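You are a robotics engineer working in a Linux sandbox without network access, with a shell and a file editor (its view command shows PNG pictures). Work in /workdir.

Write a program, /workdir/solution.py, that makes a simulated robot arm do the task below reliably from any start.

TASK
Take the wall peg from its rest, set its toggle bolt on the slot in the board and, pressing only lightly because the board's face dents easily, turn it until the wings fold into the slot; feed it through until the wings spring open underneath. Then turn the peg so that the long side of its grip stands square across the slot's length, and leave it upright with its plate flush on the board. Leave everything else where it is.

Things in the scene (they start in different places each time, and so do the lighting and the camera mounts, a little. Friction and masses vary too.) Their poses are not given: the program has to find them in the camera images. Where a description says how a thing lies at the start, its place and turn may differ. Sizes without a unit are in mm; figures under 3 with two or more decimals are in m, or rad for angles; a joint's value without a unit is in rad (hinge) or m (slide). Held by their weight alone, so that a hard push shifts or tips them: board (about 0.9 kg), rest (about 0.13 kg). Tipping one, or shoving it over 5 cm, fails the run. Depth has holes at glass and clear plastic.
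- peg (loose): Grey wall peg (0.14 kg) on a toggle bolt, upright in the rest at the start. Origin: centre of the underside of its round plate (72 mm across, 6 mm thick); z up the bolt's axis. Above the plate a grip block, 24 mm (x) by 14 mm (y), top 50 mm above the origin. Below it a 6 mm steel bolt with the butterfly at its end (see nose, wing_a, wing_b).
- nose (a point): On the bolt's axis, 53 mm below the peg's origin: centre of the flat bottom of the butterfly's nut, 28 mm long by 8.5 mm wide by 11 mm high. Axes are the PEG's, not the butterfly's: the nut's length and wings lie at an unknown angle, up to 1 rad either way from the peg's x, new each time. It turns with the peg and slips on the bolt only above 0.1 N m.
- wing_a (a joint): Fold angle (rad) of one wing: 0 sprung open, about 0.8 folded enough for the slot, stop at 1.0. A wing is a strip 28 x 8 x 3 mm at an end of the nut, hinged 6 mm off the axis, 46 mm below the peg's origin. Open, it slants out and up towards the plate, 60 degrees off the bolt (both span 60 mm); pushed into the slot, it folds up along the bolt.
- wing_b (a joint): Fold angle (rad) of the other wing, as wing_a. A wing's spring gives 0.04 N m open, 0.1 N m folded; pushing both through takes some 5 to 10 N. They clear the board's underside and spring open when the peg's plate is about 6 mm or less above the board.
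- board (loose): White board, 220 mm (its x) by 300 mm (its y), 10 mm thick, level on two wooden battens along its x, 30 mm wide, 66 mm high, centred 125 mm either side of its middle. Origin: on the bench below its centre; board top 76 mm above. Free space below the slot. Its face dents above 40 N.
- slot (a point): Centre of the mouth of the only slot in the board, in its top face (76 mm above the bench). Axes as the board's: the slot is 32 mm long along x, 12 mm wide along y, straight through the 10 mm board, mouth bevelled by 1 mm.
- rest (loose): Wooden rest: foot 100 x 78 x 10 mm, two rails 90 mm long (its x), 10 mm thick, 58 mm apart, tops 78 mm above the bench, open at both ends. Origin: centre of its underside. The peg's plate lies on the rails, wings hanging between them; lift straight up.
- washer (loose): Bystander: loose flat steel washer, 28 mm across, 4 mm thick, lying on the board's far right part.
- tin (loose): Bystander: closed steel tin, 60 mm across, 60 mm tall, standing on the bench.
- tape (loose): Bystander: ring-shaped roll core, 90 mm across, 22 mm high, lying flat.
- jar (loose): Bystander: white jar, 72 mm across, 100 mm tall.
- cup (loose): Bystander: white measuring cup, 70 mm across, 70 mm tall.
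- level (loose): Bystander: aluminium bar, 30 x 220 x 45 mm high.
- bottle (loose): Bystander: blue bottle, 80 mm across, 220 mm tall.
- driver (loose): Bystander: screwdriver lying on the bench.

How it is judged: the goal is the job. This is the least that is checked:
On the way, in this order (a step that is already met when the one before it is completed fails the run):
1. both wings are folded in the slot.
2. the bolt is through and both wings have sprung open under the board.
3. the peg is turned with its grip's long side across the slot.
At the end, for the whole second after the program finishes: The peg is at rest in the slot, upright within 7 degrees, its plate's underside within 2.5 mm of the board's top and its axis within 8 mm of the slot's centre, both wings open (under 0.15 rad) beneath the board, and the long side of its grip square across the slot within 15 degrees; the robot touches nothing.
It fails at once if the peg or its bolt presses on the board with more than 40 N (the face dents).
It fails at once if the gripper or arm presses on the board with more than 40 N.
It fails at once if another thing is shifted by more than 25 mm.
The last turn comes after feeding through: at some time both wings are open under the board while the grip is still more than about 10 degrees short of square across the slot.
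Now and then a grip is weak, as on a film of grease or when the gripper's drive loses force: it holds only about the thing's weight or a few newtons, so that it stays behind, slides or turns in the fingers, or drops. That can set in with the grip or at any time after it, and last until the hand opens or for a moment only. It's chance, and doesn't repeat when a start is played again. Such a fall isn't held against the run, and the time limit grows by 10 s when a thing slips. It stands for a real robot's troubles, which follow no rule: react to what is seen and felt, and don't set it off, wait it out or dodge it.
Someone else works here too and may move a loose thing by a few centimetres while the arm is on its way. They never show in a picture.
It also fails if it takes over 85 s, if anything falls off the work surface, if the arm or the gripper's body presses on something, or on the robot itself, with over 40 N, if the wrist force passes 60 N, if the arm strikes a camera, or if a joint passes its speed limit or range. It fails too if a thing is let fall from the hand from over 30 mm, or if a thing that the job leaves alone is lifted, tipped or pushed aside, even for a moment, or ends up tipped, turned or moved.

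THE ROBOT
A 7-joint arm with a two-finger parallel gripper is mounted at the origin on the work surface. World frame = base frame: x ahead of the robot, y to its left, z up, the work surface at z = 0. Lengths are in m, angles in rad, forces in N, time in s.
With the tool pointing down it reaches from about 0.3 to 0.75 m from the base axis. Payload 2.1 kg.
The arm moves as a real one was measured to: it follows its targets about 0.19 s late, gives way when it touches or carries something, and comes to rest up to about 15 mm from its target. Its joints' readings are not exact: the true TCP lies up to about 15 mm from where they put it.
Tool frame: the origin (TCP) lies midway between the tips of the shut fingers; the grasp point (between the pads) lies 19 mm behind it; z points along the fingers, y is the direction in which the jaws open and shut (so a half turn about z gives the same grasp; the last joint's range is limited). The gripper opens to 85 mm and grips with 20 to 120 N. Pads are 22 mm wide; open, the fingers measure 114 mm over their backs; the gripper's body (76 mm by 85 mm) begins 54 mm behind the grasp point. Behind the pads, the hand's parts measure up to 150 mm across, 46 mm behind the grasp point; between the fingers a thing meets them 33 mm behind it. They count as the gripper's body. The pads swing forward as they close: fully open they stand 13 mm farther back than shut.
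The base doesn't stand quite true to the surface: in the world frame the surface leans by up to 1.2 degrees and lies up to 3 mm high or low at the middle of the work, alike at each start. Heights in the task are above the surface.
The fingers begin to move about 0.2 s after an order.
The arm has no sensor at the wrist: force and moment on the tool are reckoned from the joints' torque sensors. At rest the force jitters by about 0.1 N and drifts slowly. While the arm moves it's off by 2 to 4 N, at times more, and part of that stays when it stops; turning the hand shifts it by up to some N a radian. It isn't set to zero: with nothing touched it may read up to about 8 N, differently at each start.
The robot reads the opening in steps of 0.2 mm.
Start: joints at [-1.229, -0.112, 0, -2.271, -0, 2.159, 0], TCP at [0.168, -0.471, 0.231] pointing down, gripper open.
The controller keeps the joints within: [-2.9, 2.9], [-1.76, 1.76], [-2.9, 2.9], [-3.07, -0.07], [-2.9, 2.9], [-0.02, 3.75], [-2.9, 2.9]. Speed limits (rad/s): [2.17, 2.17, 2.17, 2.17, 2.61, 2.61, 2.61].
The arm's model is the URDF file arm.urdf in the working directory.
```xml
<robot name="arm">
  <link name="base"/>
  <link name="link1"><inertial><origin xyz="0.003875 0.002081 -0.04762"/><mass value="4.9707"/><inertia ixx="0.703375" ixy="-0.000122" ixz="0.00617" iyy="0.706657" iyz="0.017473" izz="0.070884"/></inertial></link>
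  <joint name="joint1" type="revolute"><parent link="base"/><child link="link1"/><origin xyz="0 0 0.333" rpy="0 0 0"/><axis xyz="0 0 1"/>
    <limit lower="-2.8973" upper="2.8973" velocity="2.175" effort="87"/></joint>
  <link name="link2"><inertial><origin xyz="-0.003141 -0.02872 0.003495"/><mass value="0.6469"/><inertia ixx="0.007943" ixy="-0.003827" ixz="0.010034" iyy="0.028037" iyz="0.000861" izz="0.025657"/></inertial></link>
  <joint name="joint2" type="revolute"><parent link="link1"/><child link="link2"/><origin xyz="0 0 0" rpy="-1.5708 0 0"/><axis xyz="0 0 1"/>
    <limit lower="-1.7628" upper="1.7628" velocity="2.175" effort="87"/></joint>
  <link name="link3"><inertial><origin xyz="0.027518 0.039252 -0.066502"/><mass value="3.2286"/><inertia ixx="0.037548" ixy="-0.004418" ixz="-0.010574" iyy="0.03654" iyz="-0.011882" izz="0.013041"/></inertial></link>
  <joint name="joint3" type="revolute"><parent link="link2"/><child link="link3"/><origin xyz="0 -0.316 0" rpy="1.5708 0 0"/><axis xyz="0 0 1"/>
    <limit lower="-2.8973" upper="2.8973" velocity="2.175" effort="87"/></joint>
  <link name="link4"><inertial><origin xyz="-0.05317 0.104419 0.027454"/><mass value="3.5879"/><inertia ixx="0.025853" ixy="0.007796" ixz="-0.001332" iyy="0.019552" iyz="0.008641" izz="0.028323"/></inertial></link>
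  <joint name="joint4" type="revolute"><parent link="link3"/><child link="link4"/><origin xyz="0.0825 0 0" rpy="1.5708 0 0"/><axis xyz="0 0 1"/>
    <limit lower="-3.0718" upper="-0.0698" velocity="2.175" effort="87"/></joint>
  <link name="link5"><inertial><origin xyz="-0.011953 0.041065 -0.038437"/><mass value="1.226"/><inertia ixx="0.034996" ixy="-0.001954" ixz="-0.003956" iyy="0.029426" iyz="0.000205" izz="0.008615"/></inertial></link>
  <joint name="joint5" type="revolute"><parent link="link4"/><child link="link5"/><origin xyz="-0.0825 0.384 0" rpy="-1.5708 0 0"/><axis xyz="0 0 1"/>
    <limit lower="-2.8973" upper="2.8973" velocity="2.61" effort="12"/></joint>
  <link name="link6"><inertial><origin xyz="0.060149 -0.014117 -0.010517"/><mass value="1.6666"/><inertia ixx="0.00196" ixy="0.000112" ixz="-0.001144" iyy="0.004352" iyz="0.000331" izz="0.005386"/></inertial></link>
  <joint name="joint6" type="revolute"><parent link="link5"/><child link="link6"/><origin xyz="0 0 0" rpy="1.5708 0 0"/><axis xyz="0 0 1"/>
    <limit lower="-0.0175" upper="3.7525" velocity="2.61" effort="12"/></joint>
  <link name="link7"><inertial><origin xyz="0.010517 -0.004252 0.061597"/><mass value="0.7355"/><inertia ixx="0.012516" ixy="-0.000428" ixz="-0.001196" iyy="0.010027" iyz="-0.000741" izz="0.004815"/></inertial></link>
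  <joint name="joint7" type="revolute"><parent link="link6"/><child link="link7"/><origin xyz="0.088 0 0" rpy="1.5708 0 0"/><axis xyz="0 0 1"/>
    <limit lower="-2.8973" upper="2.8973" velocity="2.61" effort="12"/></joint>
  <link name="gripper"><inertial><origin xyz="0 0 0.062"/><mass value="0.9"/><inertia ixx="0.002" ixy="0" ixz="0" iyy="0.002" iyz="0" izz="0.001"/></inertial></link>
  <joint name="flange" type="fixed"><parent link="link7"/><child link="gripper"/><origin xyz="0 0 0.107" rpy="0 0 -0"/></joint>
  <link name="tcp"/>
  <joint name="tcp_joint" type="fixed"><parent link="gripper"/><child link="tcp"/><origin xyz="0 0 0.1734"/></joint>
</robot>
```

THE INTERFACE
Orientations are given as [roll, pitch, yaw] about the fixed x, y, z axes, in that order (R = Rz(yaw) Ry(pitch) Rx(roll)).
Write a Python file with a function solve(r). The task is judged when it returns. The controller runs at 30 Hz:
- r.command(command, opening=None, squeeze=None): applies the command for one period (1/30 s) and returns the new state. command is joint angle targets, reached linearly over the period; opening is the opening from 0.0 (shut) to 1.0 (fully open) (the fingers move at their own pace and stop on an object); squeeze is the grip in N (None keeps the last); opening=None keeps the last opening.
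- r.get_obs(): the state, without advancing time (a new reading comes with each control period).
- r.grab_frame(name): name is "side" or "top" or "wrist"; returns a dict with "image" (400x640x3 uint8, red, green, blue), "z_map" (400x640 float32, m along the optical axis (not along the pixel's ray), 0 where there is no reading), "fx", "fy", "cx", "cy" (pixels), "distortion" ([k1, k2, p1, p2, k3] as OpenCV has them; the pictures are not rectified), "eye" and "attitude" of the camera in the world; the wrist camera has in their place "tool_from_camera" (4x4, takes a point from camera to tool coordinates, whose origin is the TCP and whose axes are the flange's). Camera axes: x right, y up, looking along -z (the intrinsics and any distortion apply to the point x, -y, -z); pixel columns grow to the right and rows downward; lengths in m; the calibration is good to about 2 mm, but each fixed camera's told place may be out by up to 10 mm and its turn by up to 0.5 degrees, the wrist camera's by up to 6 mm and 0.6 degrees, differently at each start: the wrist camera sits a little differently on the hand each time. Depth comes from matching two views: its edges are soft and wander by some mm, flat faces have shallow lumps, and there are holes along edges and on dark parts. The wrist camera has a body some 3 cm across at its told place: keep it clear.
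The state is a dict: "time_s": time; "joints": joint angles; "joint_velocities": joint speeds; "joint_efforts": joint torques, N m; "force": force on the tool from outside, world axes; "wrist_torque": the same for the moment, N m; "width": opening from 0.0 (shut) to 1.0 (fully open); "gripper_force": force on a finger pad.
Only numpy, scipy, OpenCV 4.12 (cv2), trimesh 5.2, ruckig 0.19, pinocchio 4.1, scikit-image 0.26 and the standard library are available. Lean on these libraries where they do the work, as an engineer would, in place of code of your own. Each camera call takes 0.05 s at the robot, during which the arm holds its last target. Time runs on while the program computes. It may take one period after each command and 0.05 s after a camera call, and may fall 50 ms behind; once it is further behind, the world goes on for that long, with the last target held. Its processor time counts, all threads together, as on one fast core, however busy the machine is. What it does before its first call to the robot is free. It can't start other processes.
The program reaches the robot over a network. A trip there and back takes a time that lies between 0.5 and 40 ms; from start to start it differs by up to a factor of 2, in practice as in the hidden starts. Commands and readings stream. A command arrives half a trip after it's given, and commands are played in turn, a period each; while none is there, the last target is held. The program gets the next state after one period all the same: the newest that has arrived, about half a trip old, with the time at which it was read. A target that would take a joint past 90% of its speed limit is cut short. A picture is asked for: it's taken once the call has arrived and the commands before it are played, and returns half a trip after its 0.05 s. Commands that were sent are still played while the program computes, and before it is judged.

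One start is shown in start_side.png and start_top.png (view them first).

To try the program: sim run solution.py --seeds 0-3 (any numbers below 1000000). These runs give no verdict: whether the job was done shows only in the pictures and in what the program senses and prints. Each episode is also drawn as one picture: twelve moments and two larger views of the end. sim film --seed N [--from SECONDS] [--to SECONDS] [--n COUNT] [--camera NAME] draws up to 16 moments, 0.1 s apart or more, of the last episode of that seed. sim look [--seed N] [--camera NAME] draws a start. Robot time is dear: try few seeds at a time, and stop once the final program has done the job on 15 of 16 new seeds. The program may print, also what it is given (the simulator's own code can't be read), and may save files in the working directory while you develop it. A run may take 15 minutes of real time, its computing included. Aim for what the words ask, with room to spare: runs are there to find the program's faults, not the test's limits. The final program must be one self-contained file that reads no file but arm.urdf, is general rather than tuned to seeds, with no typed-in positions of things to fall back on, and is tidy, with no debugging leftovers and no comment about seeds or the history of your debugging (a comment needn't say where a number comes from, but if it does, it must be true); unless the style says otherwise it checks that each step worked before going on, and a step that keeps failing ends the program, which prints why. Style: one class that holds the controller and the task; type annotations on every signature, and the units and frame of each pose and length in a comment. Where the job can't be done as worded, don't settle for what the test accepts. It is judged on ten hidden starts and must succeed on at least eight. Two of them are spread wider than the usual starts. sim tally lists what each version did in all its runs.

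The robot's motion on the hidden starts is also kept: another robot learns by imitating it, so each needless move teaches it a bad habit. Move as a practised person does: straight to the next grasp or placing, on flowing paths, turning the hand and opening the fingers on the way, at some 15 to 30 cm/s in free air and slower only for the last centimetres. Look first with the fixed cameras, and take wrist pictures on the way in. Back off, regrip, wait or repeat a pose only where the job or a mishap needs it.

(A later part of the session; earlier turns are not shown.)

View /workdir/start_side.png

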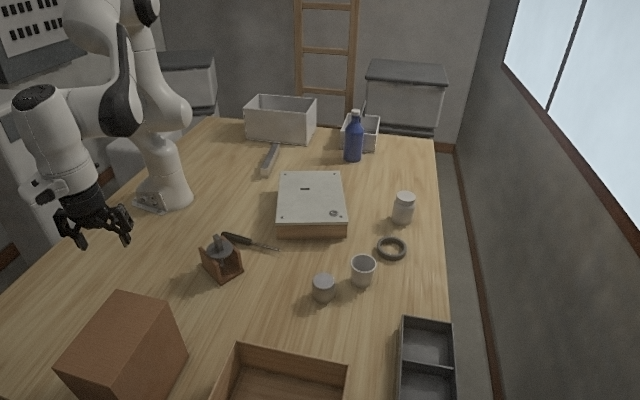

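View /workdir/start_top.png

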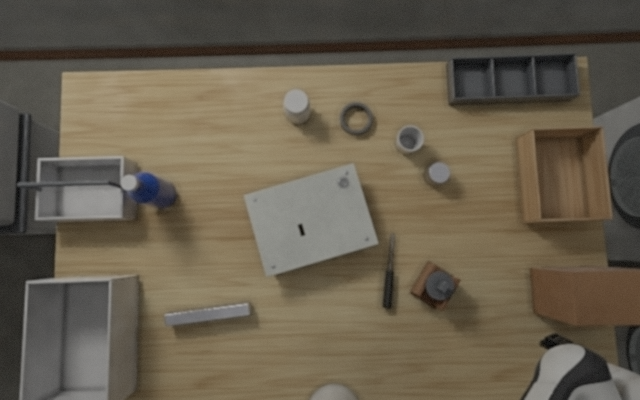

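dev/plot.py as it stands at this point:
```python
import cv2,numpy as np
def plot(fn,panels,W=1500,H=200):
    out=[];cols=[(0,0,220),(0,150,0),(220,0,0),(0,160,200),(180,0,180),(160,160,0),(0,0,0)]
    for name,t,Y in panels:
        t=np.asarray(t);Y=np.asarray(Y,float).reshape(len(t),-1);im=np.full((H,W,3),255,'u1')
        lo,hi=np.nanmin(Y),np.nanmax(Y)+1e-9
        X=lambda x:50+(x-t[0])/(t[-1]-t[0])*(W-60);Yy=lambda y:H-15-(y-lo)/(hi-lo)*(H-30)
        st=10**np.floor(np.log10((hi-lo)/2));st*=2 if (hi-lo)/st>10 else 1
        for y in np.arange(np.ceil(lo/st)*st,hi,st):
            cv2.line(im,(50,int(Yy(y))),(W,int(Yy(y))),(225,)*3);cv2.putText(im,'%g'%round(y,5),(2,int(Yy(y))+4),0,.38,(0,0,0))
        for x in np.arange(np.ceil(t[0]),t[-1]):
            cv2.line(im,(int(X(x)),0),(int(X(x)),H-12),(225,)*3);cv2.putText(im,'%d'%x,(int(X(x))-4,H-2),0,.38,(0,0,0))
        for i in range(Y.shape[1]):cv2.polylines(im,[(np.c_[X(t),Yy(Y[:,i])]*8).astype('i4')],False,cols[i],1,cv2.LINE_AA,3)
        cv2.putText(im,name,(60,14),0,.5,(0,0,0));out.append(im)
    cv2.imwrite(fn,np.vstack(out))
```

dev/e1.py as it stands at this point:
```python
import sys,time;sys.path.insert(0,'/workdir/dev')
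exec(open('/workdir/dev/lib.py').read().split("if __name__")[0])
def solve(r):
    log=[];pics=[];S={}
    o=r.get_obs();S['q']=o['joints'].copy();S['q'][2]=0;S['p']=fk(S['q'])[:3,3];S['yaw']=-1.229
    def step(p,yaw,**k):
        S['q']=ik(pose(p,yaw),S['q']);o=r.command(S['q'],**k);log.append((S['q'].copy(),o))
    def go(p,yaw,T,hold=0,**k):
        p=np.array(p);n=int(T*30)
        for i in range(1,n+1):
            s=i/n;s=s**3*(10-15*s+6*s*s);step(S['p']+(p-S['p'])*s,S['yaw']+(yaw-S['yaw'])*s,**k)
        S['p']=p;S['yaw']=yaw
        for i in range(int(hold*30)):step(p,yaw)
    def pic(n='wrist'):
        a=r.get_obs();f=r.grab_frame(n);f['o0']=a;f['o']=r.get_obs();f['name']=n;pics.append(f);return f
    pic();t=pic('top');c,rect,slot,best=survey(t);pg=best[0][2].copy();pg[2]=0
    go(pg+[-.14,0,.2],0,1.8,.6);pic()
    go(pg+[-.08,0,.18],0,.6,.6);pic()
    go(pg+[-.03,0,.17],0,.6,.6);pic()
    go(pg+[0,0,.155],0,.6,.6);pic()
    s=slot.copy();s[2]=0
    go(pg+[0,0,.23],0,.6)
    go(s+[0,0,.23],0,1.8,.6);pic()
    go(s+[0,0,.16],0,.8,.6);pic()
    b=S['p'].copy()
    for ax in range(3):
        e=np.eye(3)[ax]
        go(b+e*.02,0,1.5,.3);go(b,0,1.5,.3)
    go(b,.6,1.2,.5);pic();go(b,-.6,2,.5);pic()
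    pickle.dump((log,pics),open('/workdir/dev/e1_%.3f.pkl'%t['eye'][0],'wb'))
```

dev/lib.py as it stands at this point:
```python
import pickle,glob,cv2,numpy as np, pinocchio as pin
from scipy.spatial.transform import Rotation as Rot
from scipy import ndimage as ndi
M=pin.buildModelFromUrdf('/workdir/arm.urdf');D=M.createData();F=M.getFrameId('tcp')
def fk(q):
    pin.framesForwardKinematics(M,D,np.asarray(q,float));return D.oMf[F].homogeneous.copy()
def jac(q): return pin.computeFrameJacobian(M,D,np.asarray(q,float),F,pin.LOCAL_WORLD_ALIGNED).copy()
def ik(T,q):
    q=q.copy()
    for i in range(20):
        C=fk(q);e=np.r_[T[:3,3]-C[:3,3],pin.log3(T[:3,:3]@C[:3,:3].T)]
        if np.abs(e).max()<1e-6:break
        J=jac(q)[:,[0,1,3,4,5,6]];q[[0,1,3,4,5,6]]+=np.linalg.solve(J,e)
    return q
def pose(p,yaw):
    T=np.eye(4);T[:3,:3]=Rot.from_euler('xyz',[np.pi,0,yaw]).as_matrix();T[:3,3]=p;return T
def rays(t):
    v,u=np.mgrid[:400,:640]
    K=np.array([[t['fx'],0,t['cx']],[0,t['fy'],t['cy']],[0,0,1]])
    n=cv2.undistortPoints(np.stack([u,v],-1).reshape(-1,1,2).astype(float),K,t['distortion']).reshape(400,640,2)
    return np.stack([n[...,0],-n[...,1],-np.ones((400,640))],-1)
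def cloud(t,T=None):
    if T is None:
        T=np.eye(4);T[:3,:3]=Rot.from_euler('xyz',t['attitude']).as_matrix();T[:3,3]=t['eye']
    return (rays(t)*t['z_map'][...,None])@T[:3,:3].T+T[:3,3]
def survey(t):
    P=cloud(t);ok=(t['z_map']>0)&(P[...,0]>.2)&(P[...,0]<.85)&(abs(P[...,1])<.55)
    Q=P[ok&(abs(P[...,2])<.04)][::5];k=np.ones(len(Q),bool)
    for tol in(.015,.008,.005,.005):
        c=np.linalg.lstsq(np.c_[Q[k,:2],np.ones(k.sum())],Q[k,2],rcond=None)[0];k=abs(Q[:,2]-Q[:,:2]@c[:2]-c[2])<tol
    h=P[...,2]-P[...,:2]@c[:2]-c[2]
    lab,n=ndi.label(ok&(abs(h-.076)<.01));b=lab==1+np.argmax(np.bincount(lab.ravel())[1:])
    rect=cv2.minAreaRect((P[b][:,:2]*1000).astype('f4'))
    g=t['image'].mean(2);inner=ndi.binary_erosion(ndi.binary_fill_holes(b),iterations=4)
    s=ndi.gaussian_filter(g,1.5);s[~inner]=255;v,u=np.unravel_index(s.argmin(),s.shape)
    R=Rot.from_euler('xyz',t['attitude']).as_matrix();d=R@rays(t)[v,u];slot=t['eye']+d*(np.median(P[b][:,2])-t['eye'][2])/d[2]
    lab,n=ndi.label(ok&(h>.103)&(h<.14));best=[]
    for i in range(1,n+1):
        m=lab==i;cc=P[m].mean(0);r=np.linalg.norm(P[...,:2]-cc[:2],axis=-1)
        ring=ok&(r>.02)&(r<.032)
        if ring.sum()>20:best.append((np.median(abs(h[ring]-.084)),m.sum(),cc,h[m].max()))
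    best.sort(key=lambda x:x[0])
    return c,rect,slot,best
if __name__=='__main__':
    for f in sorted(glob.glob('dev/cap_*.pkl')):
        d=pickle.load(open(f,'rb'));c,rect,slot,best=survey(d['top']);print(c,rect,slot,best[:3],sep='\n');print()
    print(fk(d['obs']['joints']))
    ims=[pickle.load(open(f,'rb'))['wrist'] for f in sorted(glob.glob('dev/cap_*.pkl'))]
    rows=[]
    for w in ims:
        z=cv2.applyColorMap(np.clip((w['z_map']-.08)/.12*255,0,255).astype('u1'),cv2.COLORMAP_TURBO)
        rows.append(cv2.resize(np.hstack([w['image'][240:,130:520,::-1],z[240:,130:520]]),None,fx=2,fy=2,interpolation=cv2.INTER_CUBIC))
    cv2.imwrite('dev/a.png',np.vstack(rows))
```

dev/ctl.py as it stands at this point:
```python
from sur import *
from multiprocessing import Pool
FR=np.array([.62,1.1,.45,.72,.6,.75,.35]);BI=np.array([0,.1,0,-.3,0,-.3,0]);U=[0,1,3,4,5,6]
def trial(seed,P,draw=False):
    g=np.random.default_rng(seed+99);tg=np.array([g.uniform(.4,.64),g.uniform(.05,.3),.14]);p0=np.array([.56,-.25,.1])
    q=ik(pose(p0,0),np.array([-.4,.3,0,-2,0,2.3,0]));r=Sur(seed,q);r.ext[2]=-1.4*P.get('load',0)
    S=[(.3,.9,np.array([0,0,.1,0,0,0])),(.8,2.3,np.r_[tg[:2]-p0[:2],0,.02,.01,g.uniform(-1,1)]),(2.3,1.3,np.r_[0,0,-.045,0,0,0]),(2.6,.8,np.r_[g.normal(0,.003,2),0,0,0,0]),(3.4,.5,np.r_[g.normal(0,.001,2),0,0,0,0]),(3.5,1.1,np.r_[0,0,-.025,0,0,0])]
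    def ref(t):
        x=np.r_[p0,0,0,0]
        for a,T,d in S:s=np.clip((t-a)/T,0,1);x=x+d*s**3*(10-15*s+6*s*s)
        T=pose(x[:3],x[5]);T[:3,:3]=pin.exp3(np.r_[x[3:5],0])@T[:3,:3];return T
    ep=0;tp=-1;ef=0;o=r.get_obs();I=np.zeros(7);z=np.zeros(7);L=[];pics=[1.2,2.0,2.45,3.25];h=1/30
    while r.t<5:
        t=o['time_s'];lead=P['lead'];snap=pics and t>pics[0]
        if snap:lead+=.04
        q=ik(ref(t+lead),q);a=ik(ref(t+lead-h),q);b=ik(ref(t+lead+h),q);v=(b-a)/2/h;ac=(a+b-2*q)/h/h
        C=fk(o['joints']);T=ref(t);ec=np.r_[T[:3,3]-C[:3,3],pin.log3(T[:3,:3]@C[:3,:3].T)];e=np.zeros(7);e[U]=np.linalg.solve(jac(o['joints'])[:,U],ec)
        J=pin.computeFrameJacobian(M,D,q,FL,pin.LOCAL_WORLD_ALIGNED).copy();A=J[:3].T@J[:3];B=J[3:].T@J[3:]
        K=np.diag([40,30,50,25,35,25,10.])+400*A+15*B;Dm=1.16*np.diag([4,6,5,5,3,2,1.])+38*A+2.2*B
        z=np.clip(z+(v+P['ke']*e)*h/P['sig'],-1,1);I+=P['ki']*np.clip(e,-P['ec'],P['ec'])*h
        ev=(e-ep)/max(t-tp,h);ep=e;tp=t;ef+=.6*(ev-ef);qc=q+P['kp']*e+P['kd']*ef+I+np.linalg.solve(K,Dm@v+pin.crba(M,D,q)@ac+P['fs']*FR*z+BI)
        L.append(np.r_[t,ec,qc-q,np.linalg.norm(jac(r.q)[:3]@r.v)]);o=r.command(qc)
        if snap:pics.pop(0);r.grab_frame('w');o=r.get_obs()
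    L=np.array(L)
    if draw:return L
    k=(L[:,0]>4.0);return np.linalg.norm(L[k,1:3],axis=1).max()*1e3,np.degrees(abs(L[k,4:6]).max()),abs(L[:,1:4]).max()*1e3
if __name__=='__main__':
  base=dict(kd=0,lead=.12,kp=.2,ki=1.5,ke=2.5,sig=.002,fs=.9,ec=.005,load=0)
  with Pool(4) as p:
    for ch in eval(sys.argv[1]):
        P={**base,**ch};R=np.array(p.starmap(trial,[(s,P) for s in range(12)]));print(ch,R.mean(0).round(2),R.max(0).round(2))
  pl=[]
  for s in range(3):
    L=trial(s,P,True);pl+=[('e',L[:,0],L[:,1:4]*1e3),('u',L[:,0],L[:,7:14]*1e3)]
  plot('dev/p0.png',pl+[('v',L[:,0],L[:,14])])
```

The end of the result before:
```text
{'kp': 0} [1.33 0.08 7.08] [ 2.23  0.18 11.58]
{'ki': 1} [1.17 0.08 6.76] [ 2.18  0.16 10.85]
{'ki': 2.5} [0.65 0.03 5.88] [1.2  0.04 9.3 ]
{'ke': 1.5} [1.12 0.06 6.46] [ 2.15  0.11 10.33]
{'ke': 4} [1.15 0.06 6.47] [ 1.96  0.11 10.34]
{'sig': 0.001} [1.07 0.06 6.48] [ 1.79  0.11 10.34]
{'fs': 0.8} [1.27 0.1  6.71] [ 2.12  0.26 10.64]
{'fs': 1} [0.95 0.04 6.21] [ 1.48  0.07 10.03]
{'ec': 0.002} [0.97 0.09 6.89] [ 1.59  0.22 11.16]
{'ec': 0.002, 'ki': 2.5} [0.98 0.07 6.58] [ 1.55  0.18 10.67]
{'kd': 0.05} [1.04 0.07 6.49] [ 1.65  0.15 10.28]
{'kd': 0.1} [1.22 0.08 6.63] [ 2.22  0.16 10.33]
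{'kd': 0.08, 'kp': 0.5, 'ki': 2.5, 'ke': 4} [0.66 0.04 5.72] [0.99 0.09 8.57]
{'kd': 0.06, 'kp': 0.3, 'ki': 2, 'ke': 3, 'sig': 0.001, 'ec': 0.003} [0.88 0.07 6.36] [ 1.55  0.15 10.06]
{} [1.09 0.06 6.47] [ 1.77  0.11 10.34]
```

```bash
cd /workdir; cat > solution.py <<'E'
"""Fit a toggle-bolt wall peg into the slot of a board.

Lengths are in m, angles in rad, forces in N, times in s. A pose is a 4x4 matrix. "World" is the
base frame as the joint readings give it; "tool" has its origin at the TCP and z along the fingers.
"""
from __future__ import annotations

import os
from typing import Any

import cv2
import numpy as np
import pinocchio as pin
from scipy import ndimage
from scipy.optimize import least_squares

Array = np.ndarray
View = dict[str, Any]  # a camera frame plus "pose" (camera in world) and "points" (per pixel, world)

# The peg, m in its own frame (origin under the plate's centre, z up the bolt).
PLATE_RADIUS, PLATE_TOP = 0.036, 0.006
GRIP_LENGTH, GRIP_WIDTH, GRIP_TOP = 0.024, 0.014, 0.050
NOSE_DEPTH = 0.053
WING_HINGE_RADIUS, WING_HINGE_DEPTH, WING_LENGTH, WING_SLANT = 0.006, 0.046, 0.028, np.radians(60)
GRASP_HEIGHT = 0.011  # of the TCP: the fingertips stop just short of the plate
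# The rest and the board, m; heights are above the bench.
RAIL_TOP, RAIL_GAP, RAIL_LENGTH, RAIL_THICKNESS = 0.078, 0.058, 0.090, 0.010
BOARD_TOP, BOARD_THICKNESS, BOARD_HALF = 0.076, 0.010, np.array([0.110, 0.150])
# The hand, m in the tool frame.
FULL_OPENING, PAD_HALF_WIDTH, OPEN_TIP_Z = 0.085, 0.011, -0.013

# The arm's own impedance and friction, fitted to logged free motion.
JOINT_STIFFNESS = np.diag([40.0, 30, 50, 25, 35, 25, 10])  # N m/rad
JOINT_DAMPING = np.diag([4.6, 7.0, 5.8, 5.8, 3.5, 2.3, 1.2])  # N m s/rad
FLANGE_STIFFNESS = np.diag([400.0] * 3 + [15.0] * 3)  # N/m, N m/rad
FLANGE_DAMPING = np.diag([38.0] * 3 + [2.2] * 3)  # N s/m, N m s/rad
JOINT_FRICTION = np.array([0.56, 1.0, 0.4, 0.65, 0.54, 0.68, 0.31])  # N m
JOINT_BIAS = np.array([0.0, 0.1, 0.0, -0.3, 0.0, -0.3, 0.0])  # N m
STEERED = [0, 1, 3, 4, 5, 6]  # joint 3 is redundant and stays put
PERIOD = 1 / 30  # s
LEAD = 0.135  # s from a reading until the command that answers it takes effect
PICTURE_AGE = 0.05  # s from the exposure to the reading that follows it

CRUISE = 0.19  # m/s, mean over a stroke in free air
SQUEEZE = 80.0  # N
FLIP = np.diag([1.0, -1.0, -1.0, 1.0])  # between z-up axes and the tool's or a camera's


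# ---------------------------------------------------------------- geometry

def upright(origin: Array, up: Array, yaw: float) -> Array:
    """Pose at `origin` (m) with z along the unit vector `up`, turned by `yaw` (rad) about it."""
    pose = np.eye(4)
    pose[:3, :3] = pin.Quaternion.FromTwoVectors(np.array([0.0, 0, 1]), up).matrix() @ pin.rpy.rpyToMatrix(0, 0, yaw)
    pose[:3, 3] = origin
    return pose


def yaw_of(pose: Array) -> float:
    """The `yaw` (rad) that `upright` would be given to make this pose."""
    level = upright(np.zeros(3), pose[:3, 2], 0.0)[:3, :3].T @ pose[:3, 0]
    return float(np.arctan2(level[1], level[0]))


def shift(x: float = 0.0, y: float = 0.0, z: float = 0.0, yaw: float = 0.0) -> Array:
    """A move (m) and a turn about z (rad), as a pose."""
    return upright(np.array([x, y, z]), np.array([0.0, 0, 1]), yaw)


def apply(pose: Array, points: Array) -> Array:
    """Points (..., 3) in m, taken from the pose's own frame to its parent's."""
    return points @ pose[:3, :3].T + pose[:3, 3]


def local(pose: Array, points: Array) -> Array:
    """Points (..., 3) in m, taken from the pose's parent frame to its own."""
    return (points - pose[:3, 3]) @ pose[:3, :3]


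def nearest_turn(angle: float, near: float, period: float = np.pi) -> float:
    """`angle` plus the whole number of periods that brings it closest to `near` (all rad)."""
    return near + (angle - near + period / 2) % period - period / 2


# ---------------------------------------------------------------- pictures

def pixel_rays(frame: View) -> Array:
    """Per pixel, the point (camera frame) on its ray at a depth of 1 m."""
    rows, columns = frame["z_map"].shape
    matrix = np.array([[frame["fx"], 0, frame["cx"]], [0, frame["fy"], frame["cy"]], [0, 0, 1]])
    pixels = np.dstack(np.meshgrid(np.arange(columns), np.arange(rows))).astype(np.float32)
    flat = cv2.undistortPoints(pixels.reshape(-1, 1, 2), matrix, frame["distortion"]).reshape(rows, columns, 2)
    return np.dstack([flat[..., 0], -flat[..., 1], -np.ones((rows, columns), np.float32)])


def project(view: View, points: Array) -> Array:
    """Pixel (column, row) of world points (..., 3) in m."""
    matrix = np.array([[view["fx"], 0, view["cx"]], [0, view["fy"], view["cy"]], [0, 0, 1]])
    seen = local(view["pose"] @ FLIP, points).reshape(-1, 1, 3)
    pixels = cv2.projectPoints(seen, np.zeros(3), np.zeros(3), matrix, view["distortion"])[0]
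    return pixels.reshape(*points.shape[:-1], 2).astype(np.float32)


def sample(view: View, points: Array) -> tuple[Array, Array]:
    """Colour and measured world point (m, NaN if none) where a grid (n, m, 3) of world points appears."""
    pixels = project(view, points)
    colour = cv2.remap(view["image"], pixels, None, cv2.INTER_LINEAR).astype(np.float32)
    return colour, cv2.remap(view["points"], pixels, None, cv2.INTER_NEAREST, borderValue=(np.nan,) * 3)


def fit_plane(points: Array, guess: Array, reach: float) -> Array | None:
    """`guess` (pose, world) moved onto the plane that most points (m) within `reach` of its x-y plane lie in."""
    points = local(guess, points.reshape(-1, 3))
    points = points[np.abs(points[:, 2]) < reach]
    if len(points) < 100:
        return None
    design = np.c_[points[:, :2], np.ones(len(points))]
    plane = np.array([0.0, 0.0, np.median(points[:, 2])])
    for tolerance in (0.010, 0.005, 0.003, 0.002):
        inside = np.abs(points[:, 2] - design @ plane) < tolerance
        plane = np.linalg.lstsq(design[inside], points[inside, 2], rcond=None)[0]
    normal = np.r_[-plane[:2], 1.0]
    return guess @ upright(np.array([0, 0, plane[2]]), normal / np.linalg.norm(normal), 0.0)


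def steepest(profiles: Array, steps: Array) -> Array:
    """Per row of `profiles`, the place along `steps` (m) where it rises most steeply."""
    slope = ndimage.gaussian_filter1d(profiles, 1.5, axis=1, order=1, mode="nearest")
    near = np.abs(np.arange(len(steps)) - slope.argmax(axis=1)[:, None]) <= 3
    weight = np.clip(slope, 0, None) * near + 1e-9
    return weight @ steps / weight.sum(axis=1)


def woodiness(colour: Array, neutral: Array) -> Array:
    """How much redder colours (..., 3) are than `neutral`, whatever their brightness."""
    return (colour[..., 0] / neutral[0] - colour[..., 2] / neutral[2]) / (colour / neutral + 0.1).mean(axis=-1)
E
cat > dev/half.py <<'E'
class PegFitter:
    def __init__(self, robot: Any) -> None:
        self.model = pin.buildModelFromUrdf("arm.urdf")
        self.data = self.model.createData()
        self.robot = robot
        self.state = robot.get_obs()
        self.rays = {}
        self.joints = self.state["joints"].copy()
        self.origin = self.coordinates(self.tool_pose(self.joints), 0.0)
        self.strokes = []
        self.trim = np.zeros(7); self.drag = np.zeros(7); self.error=np.zeros(7); self.error_rate=np.zeros(7); self.last=-1
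        self.opening=1.0; self.mount_error=np.zeros(3)
    def tool_pose(self, joints):
        pin.framesForwardKinematics(self.model, self.data, joints)
        return self.data.oMf[self.model.getFrameId("tcp")].homogeneous
    def jacobian(self, joints, frame):
        return pin.computeFrameJacobian(self.model, self.data, joints, self.model.getFrameId(frame), pin.LOCAL_WORLD_ALIGNED).copy()
    def joint_error(self, goal, joints):
        pose=self.tool_pose(joints);step=np.zeros(7)
        step[STEERED]=np.linalg.solve(self.jacobian(joints,"tcp")[:,STEERED],np.r_[goal[:3,3]-pose[:3,3],pin.log3(goal[:3,:3]@pose[:3,:3].T)])
        return step
    def solve_joints(self, goal):
        q=self.joints
        for _ in range(3): q=q+self.joint_error(goal,q)
        return q
    def coordinates(self, tool, near):
        p=tool@FLIP
        return np.r_[p[:3,3],p[:2,2],nearest_turn(yaw_of(p),near,2*np.pi)]
    def goal(self): return self.origin+sum(s[2] for s in self.strokes)
    def reference(self,t):
        x=self.origin.copy()
        for a,T,d in self.strokes:
            s=min(max((t-a)/T,0),1);x+=d*s**3*(10-15*s+6*s*s)
        return upright(x[:3],np.r_[x[3:5],np.sqrt(1-x[3:5]@x[3:5])],x[5])@FLIP
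    def aim(self,tool,T,delay=0):
        g=self.goal();self.strokes.append((self.state['time_s']+LEAD+delay,T,self.coordinates(tool,g[5])-g))
    def tick(self,extra=0):
        t=self.state['time_s'];a,q,b=(self.solve_joints(self.reference(t+LEAD+extra+d)) for d in(-PERIOD,0,PERIOD));self.joints=q
        v=(b-a)/2/PERIOD;ac=(a+b-2*q)/PERIOD**2;e=self.joint_error(self.reference(t),self.state['joints'])
        self.error_rate+=.6*((e-self.error)/max(t-self.last,PERIOD)-self.error_rate);self.error=e;self.last=t
        J=self.jacobian(q,'gripper');K=JOINT_STIFFNESS+J.T@FLANGE_STIFFNESS@J;Dm=JOINT_DAMPING+J.T@FLANGE_DAMPING@J
        self.drag=np.clip(self.drag+(v+3*e)*PERIOD/.002,-1,1);self.trim+=2.5*np.clip(e,-.005,.005)*PERIOD
        self.state=self.robot.command(q+.4*e+.06*self.error_rate+self.trim+np.linalg.solve(K,Dm@v+pin.crba(self.model,self.data,q)@ac+JOINT_FRICTION*self.drag+JOINT_BIAS),self.opening,SQUEEZE)
        self.robot.ref(self.reference(self.state['time_s']))
    def wait(self,T):
        T+=self.state['time_s']
        while self.state['time_s']<T:self.tick()
    def look(self,n):
        self.tick(.04);f=self.robot.grab_frame(n);self.state=self.robot.get_obs();return f
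E
cat > dev/rec.py <<'E'
import pickle,numpy as np
class Rec:
    def __init__(s,r):s.r=r;s.log=[];s.pics=[];s.refs=[];s.notes=[]
    def get_obs(s):return s.r.get_obs()
    def command(s,q,opening=None,squeeze=None):
        o=s.r.command(q,opening,squeeze);s.log.append((np.array(q),o));return o
    def ref(s,T):s.refs.append(T)
    def grab_frame(s,n):
        a=s.r.get_obs();f=s.r.grab_frame(n);s.pics.append({**f,'o0':a,'o':s.r.get_obs(),'name':n});return f
    def save(s,tag):
        e=[p for p in s.pics if p['name']=='top'][0]['eye']
        fn='/workdir/dev/%s_%05d.pkl'%(tag,int(abs(e[0]*1e7+e[1]*1e6))%100000);print('saved',fn);pickle.dump((s.log,s.pics,s.refs,s.notes),open(fn,'wb'))
E
cat > dev/e2.py <<'E'
for f in('/workdir/solution.py','/workdir/dev/half.py','/workdir/dev/rec.py'):exec(open(f).read())
L={};exec(open('/workdir/dev/lib.py').read().split("if __name__")[0],L)
def solve(r):
    r=Rec(r);s=PegFitter(r);w=s.look('wrist');t=s.look('top');c,rect,slot,best=L['survey'](t);s.state=r.get_obs()
    C=w['tool_from_camera'].copy();P=L['cloud'](w,C)[w['z_map']>0];P=P[(P[:,2]>-.045)&(P[:,2]<-.022)&(abs(P[:,0])<.02)]
    k=abs(P[:,0])<.005;C[1,3]-=(np.median(P[k&(P[:,1]>0),1])+np.median(P[k&(P[:,1]<0),1]))/2*0+(np.percentile(P[k&(P[:,1]>0),1],25)+np.percentile(P[k&(P[:,1]<0),1],75))/2
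    C[0,3]-=np.percentile(P[:,0],15)+.011
    pg=best[0][2].copy();pg[2]=0;up=np.array([0,0,1.]);s.state=r.get_obs()
    s.aim(upright(pg+[-.07,0,.185],up,0)@FLIP,2.2);s.aim(upright(pg+[0,0,.16],up,0)@FLIP,1.1,1.5)
    s.wait(1.35);s.look('wrist');s.wait(.3);s.look('wrist');s.wait(.35);s.look('wrist');s.wait(.5);f=s.look('wrist')
    P=L['cloud'](f,s.tool_pose(s.state['joints'])@C)[f['z_map']>0];B=fit_plane(P[::20],shift(*pg),.03);Q=local(B,P)
    top=Q[(abs(Q[:,2]-.128)<.003)&(np.linalg.norm(Q[:,:2],axis=1)<.035)];m=top[:,:2].mean(0);ev=np.linalg.eigh(np.cov(top[:,:2].T))[1][:,1]
    peg=B@shift(*m,RAIL_TOP,nearest_turn(np.arctan2(ev[1],ev[0]),0));s.state=r.get_obs();s.opening=.55
    s.aim(peg@shift(z=.07)@FLIP,.6);s.aim(peg@shift(z=GRASP_HEIGHT)@FLIP,1,.3);s.wait(1.5);s.look('wrist');s.opening=0;s.wait(.9);s.look('wrist')
    s.aim(peg@shift(z=.115)@FLIP,.9);sl=upright(slot,peg[:3,2],0)
    s.aim(sl@shift(z=.11)@FLIP,2.2,.5);s.aim(sl@shift(z=.085)@FLIP,1.,2.1)
    s.wait(.6);s.look('wrist');s.wait(.9);s.look('wrist');s.wait(.25);s.look('wrist');s.wait(.25);s.look('wrist');s.wait(.3);s.look('wrist');s.wait(.6);s.look('wrist')
    s.aim(sl@shift(z=.085,yaw=.8)@FLIP,1.);s.wait(1.3);s.look('wrist')
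    r.save('e2')
E
sim run dev/e2.py --seeds 2-3
cat > dev/v4.py <<'E'
import sys;sys.path.insert(0,'dev')
from lib import *;from plot import plot
log,pics,refs,notes=pickle.load(open(sys.argv[1],'rb'))
t=np.array([o['time_s'] for q,o in log]);T=np.array([fk(o['joints']) for q,o in log]);refs=np.array(refs)
plot('dev/p0.png',[('err mm',t,(T[:,:3,3]-refs[:,:3,3])*1e3),('rot',t,np.degrees([pin.log3(a[:3,:3]@b[:3,:3].T) for a,b in zip(T,refs)])),('z',t,T[:,2,3]*1e3),('speed',t,[np.linalg.norm(jac(o['joints'])[:3]@o['joint_velocities']) for q,o in log]),('F',t,[o['force'] for q,o in log]),('w,gf',t,[(o['width']*85,o['gripper_force']) for q,o in log])])
im=[p['image'][...,::-1].copy() for p in pics[2:]]
for i,p in zip(im,pics[2:]):cv2.putText(i,'%.2f'%p['o']['time_s'],(5,20),0,.6,(0,0,255),2)
im=im[:15]
while len(im)%3:im.append(im[0]*0)
cv2.imwrite('dev/a.png',np.vstack([np.hstack(im[i:i+3]) for i in range(0,len(im),3)]))
E
python dev/v4.py $(ls dev/e2_*|head -1)
```

View /workdir/dev/p0.png

View /workdir/dev/a.png

```text
seed 2: ran (12.59 s, 0.41 s of it while the program computed)
  peaks (forces smoothed over 0.04 s; joint_speed as a share of its limit): {'wrist_N': 2.97, 'joint_speed': 0.58}
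  printed:
    saved /workdir/dev/e2_61093.pkl
seed 3: ran (12.73 s, 0.51 s of it while the program computed)
  peaks (forces smoothed over 0.04 s; joint_speed as a share of its limit): {'wrist_N': 3.15, 'joint_speed': 0.59}
  printed:
    saved /workdir/dev/e2_70181.pkl
seed 2 drawn, picture: /workdir/pics/film_8_2.png
seed 3 drawn, picture: /workdir/pics/film_8_3.png
2 run
```

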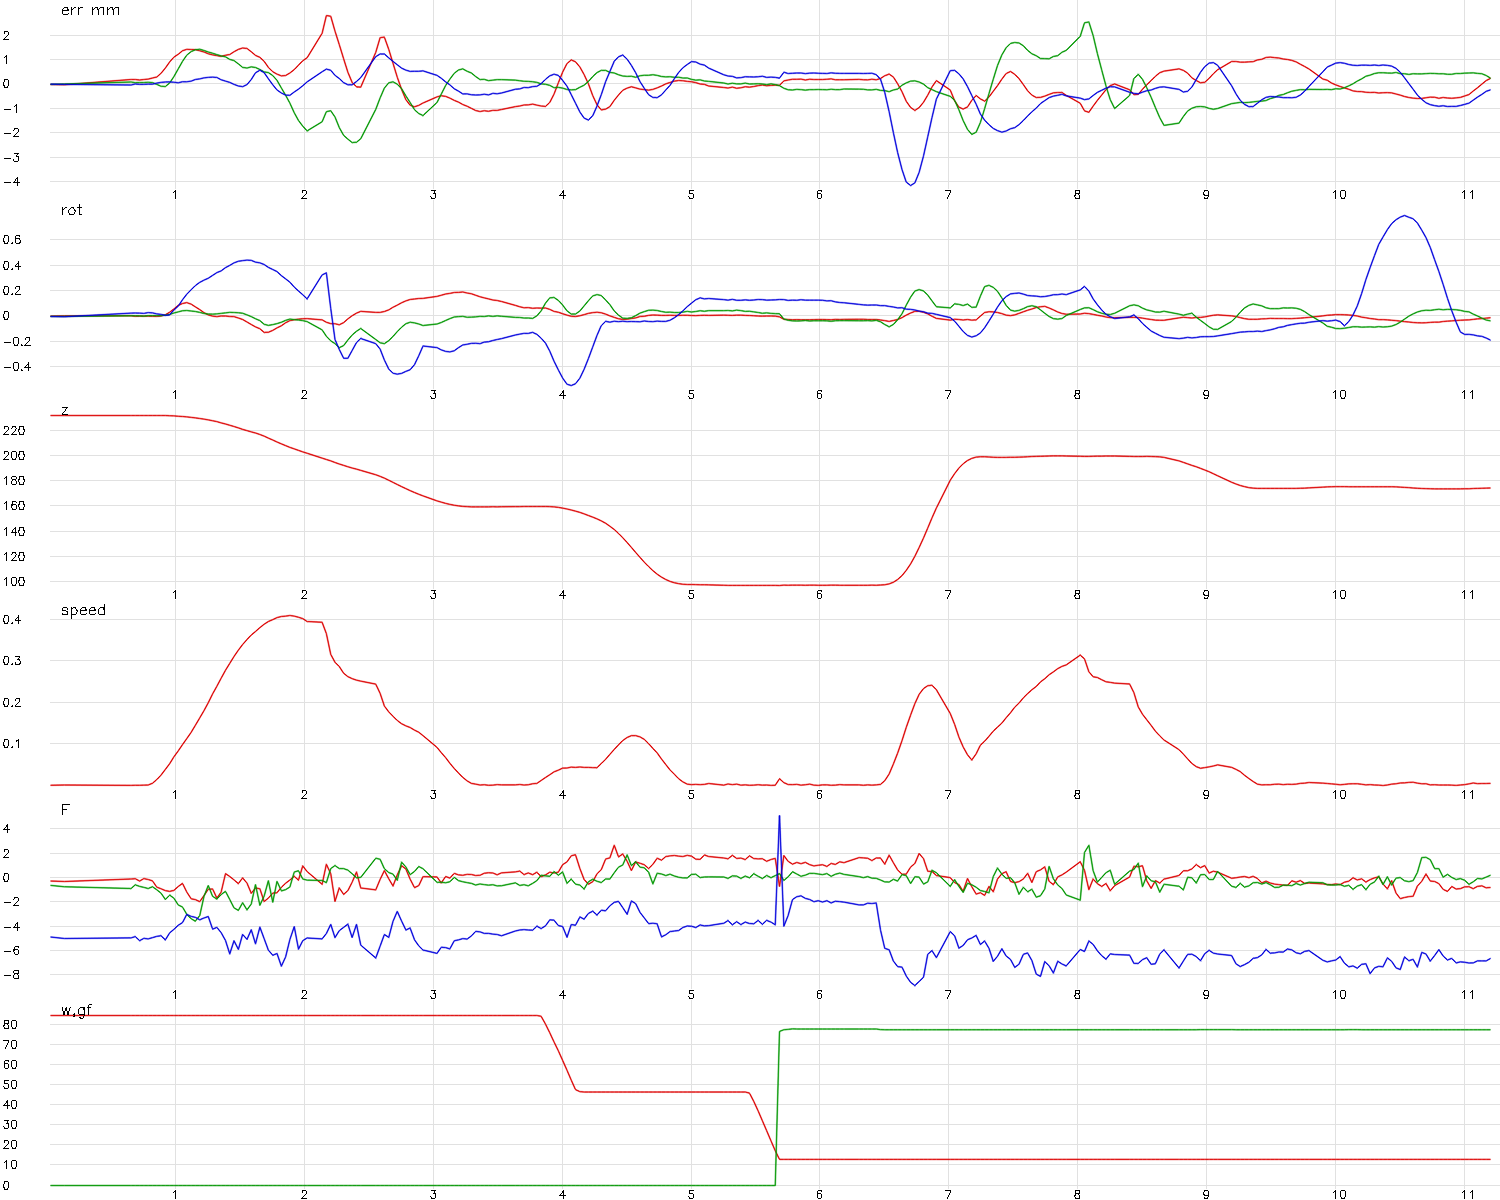

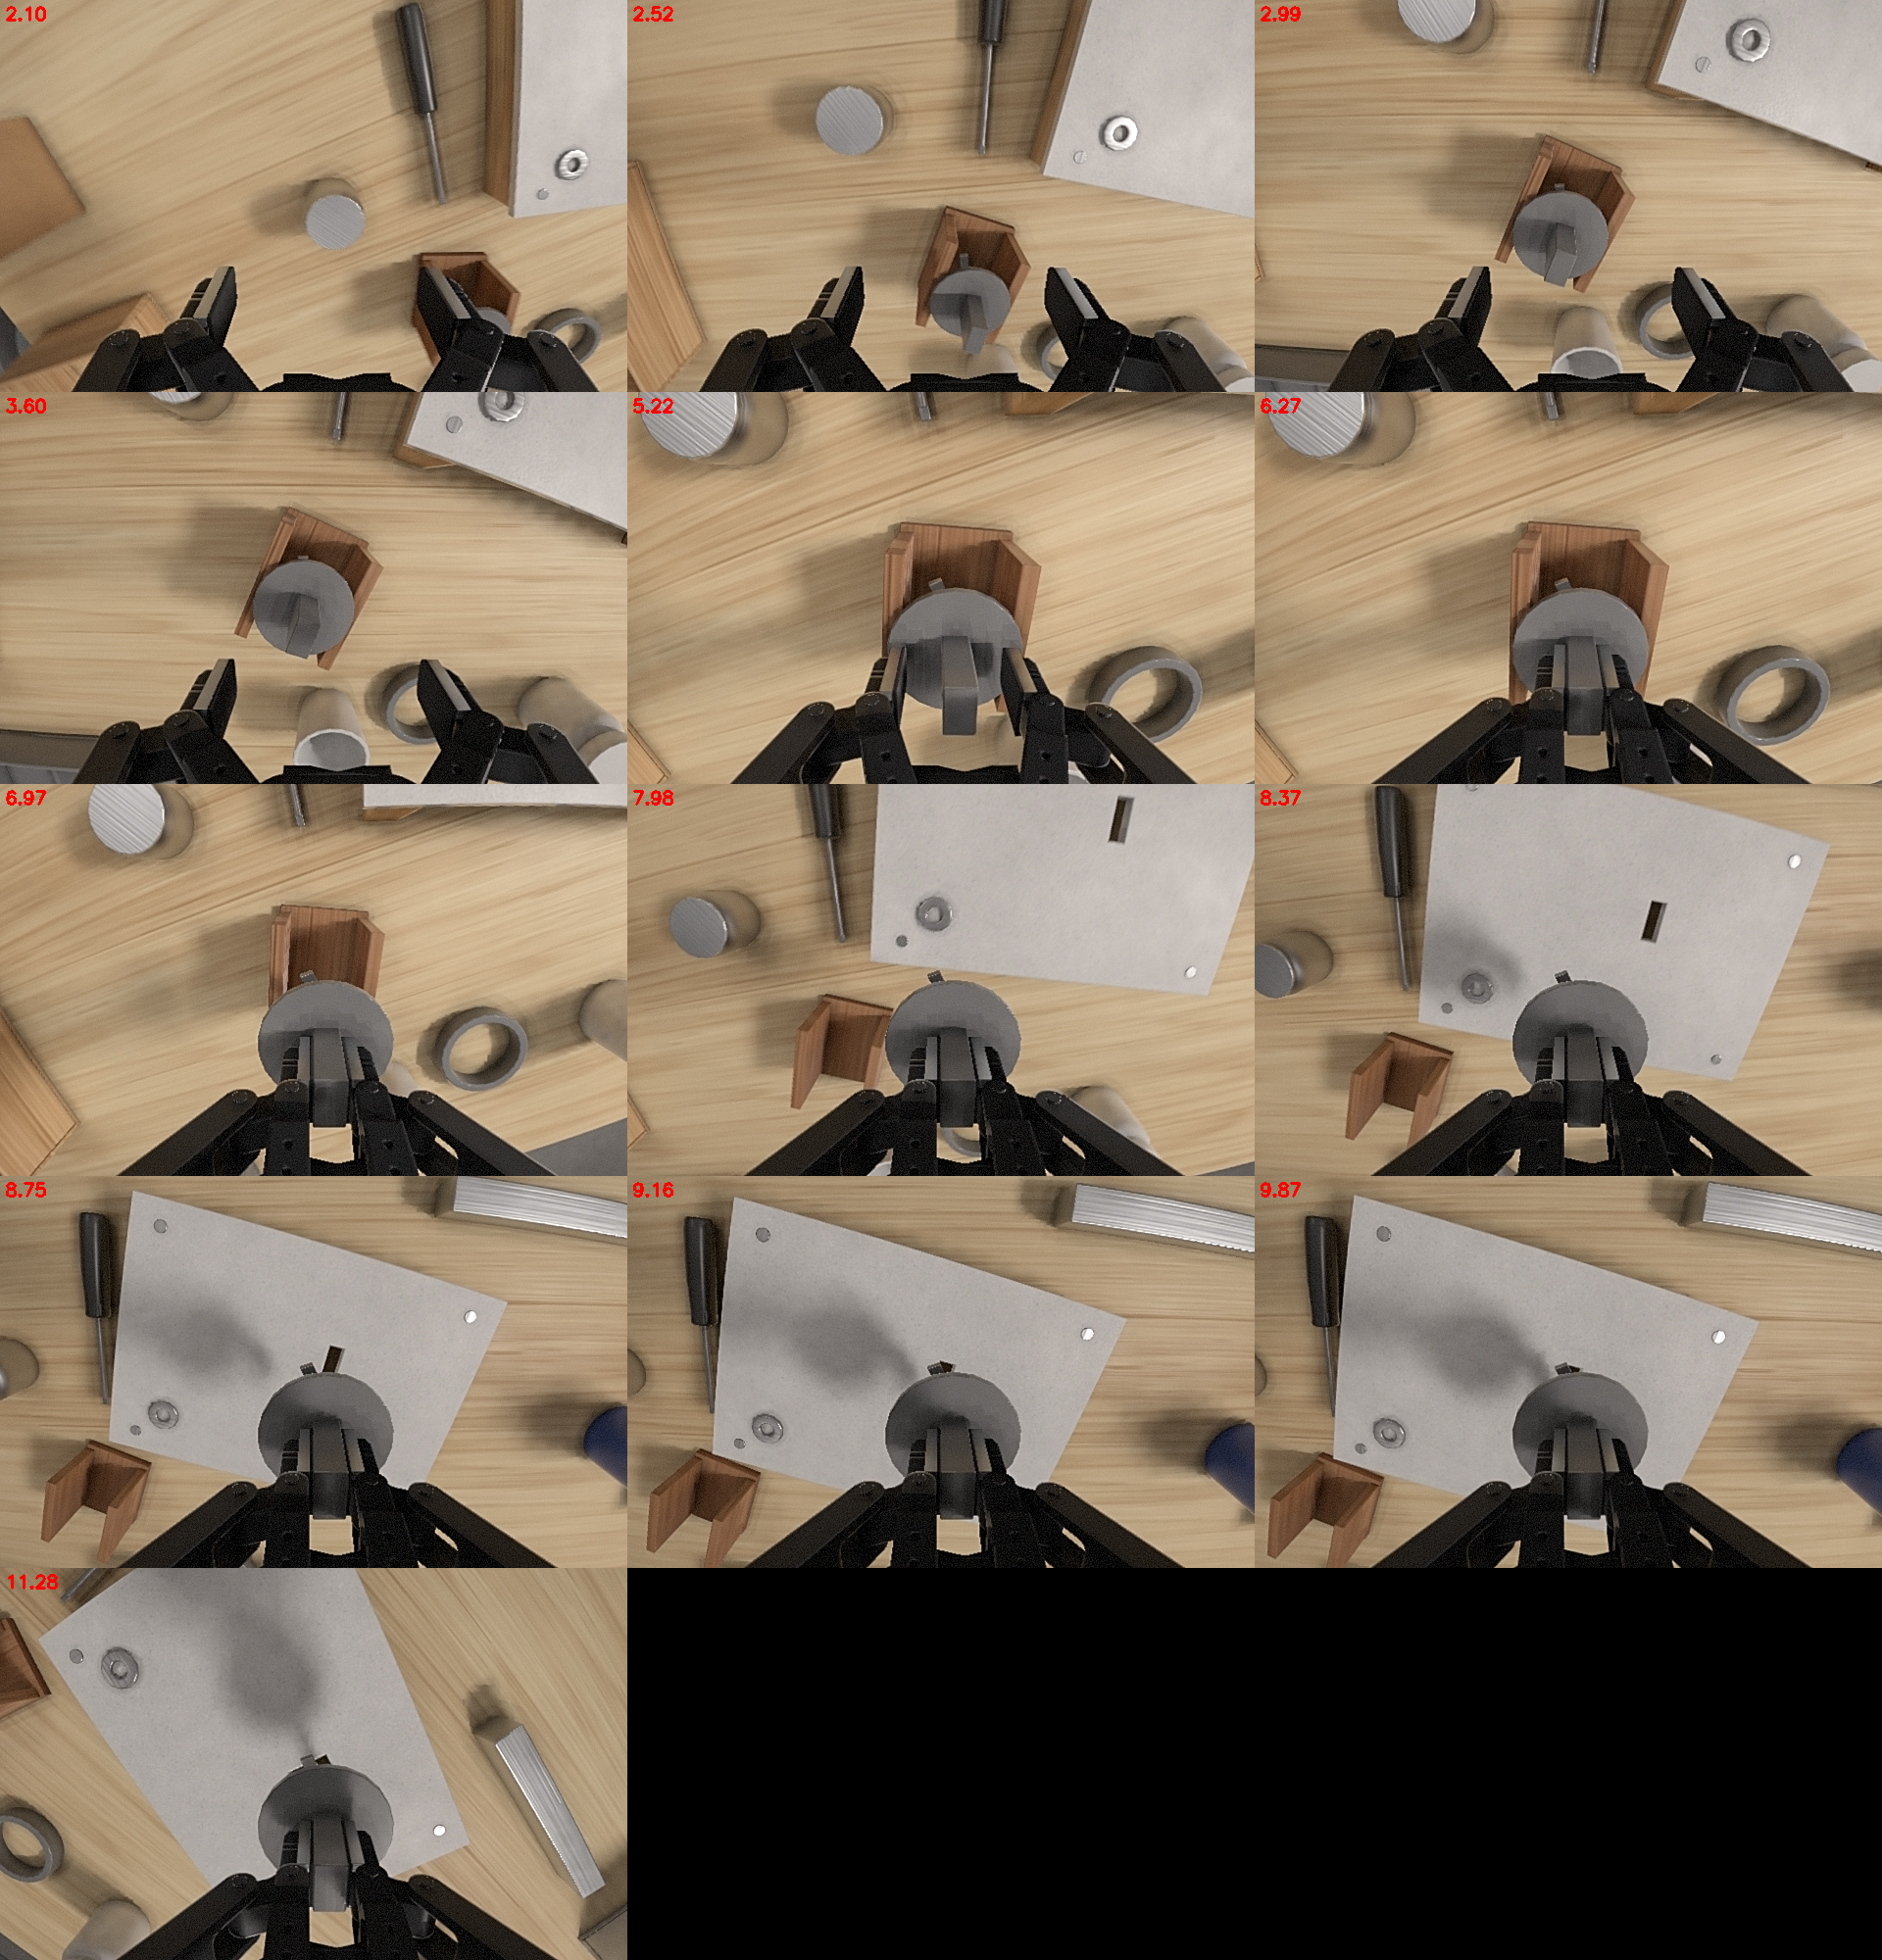

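```bash
cd /workdir; cat > dev/v5.py <<'E'
import sys;sys.path.insert(0,'dev')
from lib import *
rows=[]
for f in sorted(glob.glob('dev/e2_*.pkl')):
    log,pics,refs,notes=pickle.load(open(f,'rb'))
    r=[cv2.resize(pics[i]['image'][175:345,245:415,::-1],None,fx=3,fy=3,interpolation=cv2.INTER_CUBIC) for i in(8,10,13)]
    p=pics[13];P=cloud(p,p['tool_from_camera']);h=P[175:345,245:415,2];h0=np.median(h[35:60,60:110]);print(h0)
    r.append(cv2.resize(cv2.applyColorMap(np.clip((h-h0+.004)/.008*255,0,255).astype('u1'),cv2.COLORMAP_TURBO),None,fx=3,fy=3,interpolation=0))
    rows.append(np.hstack(r))
cv2.imwrite('dev/a.png',np.vstack(rows))
E
python dev/v5.py
```

View /workdir/dev/a.png

```text
0.005999154810810023
0.005284795240331569
```

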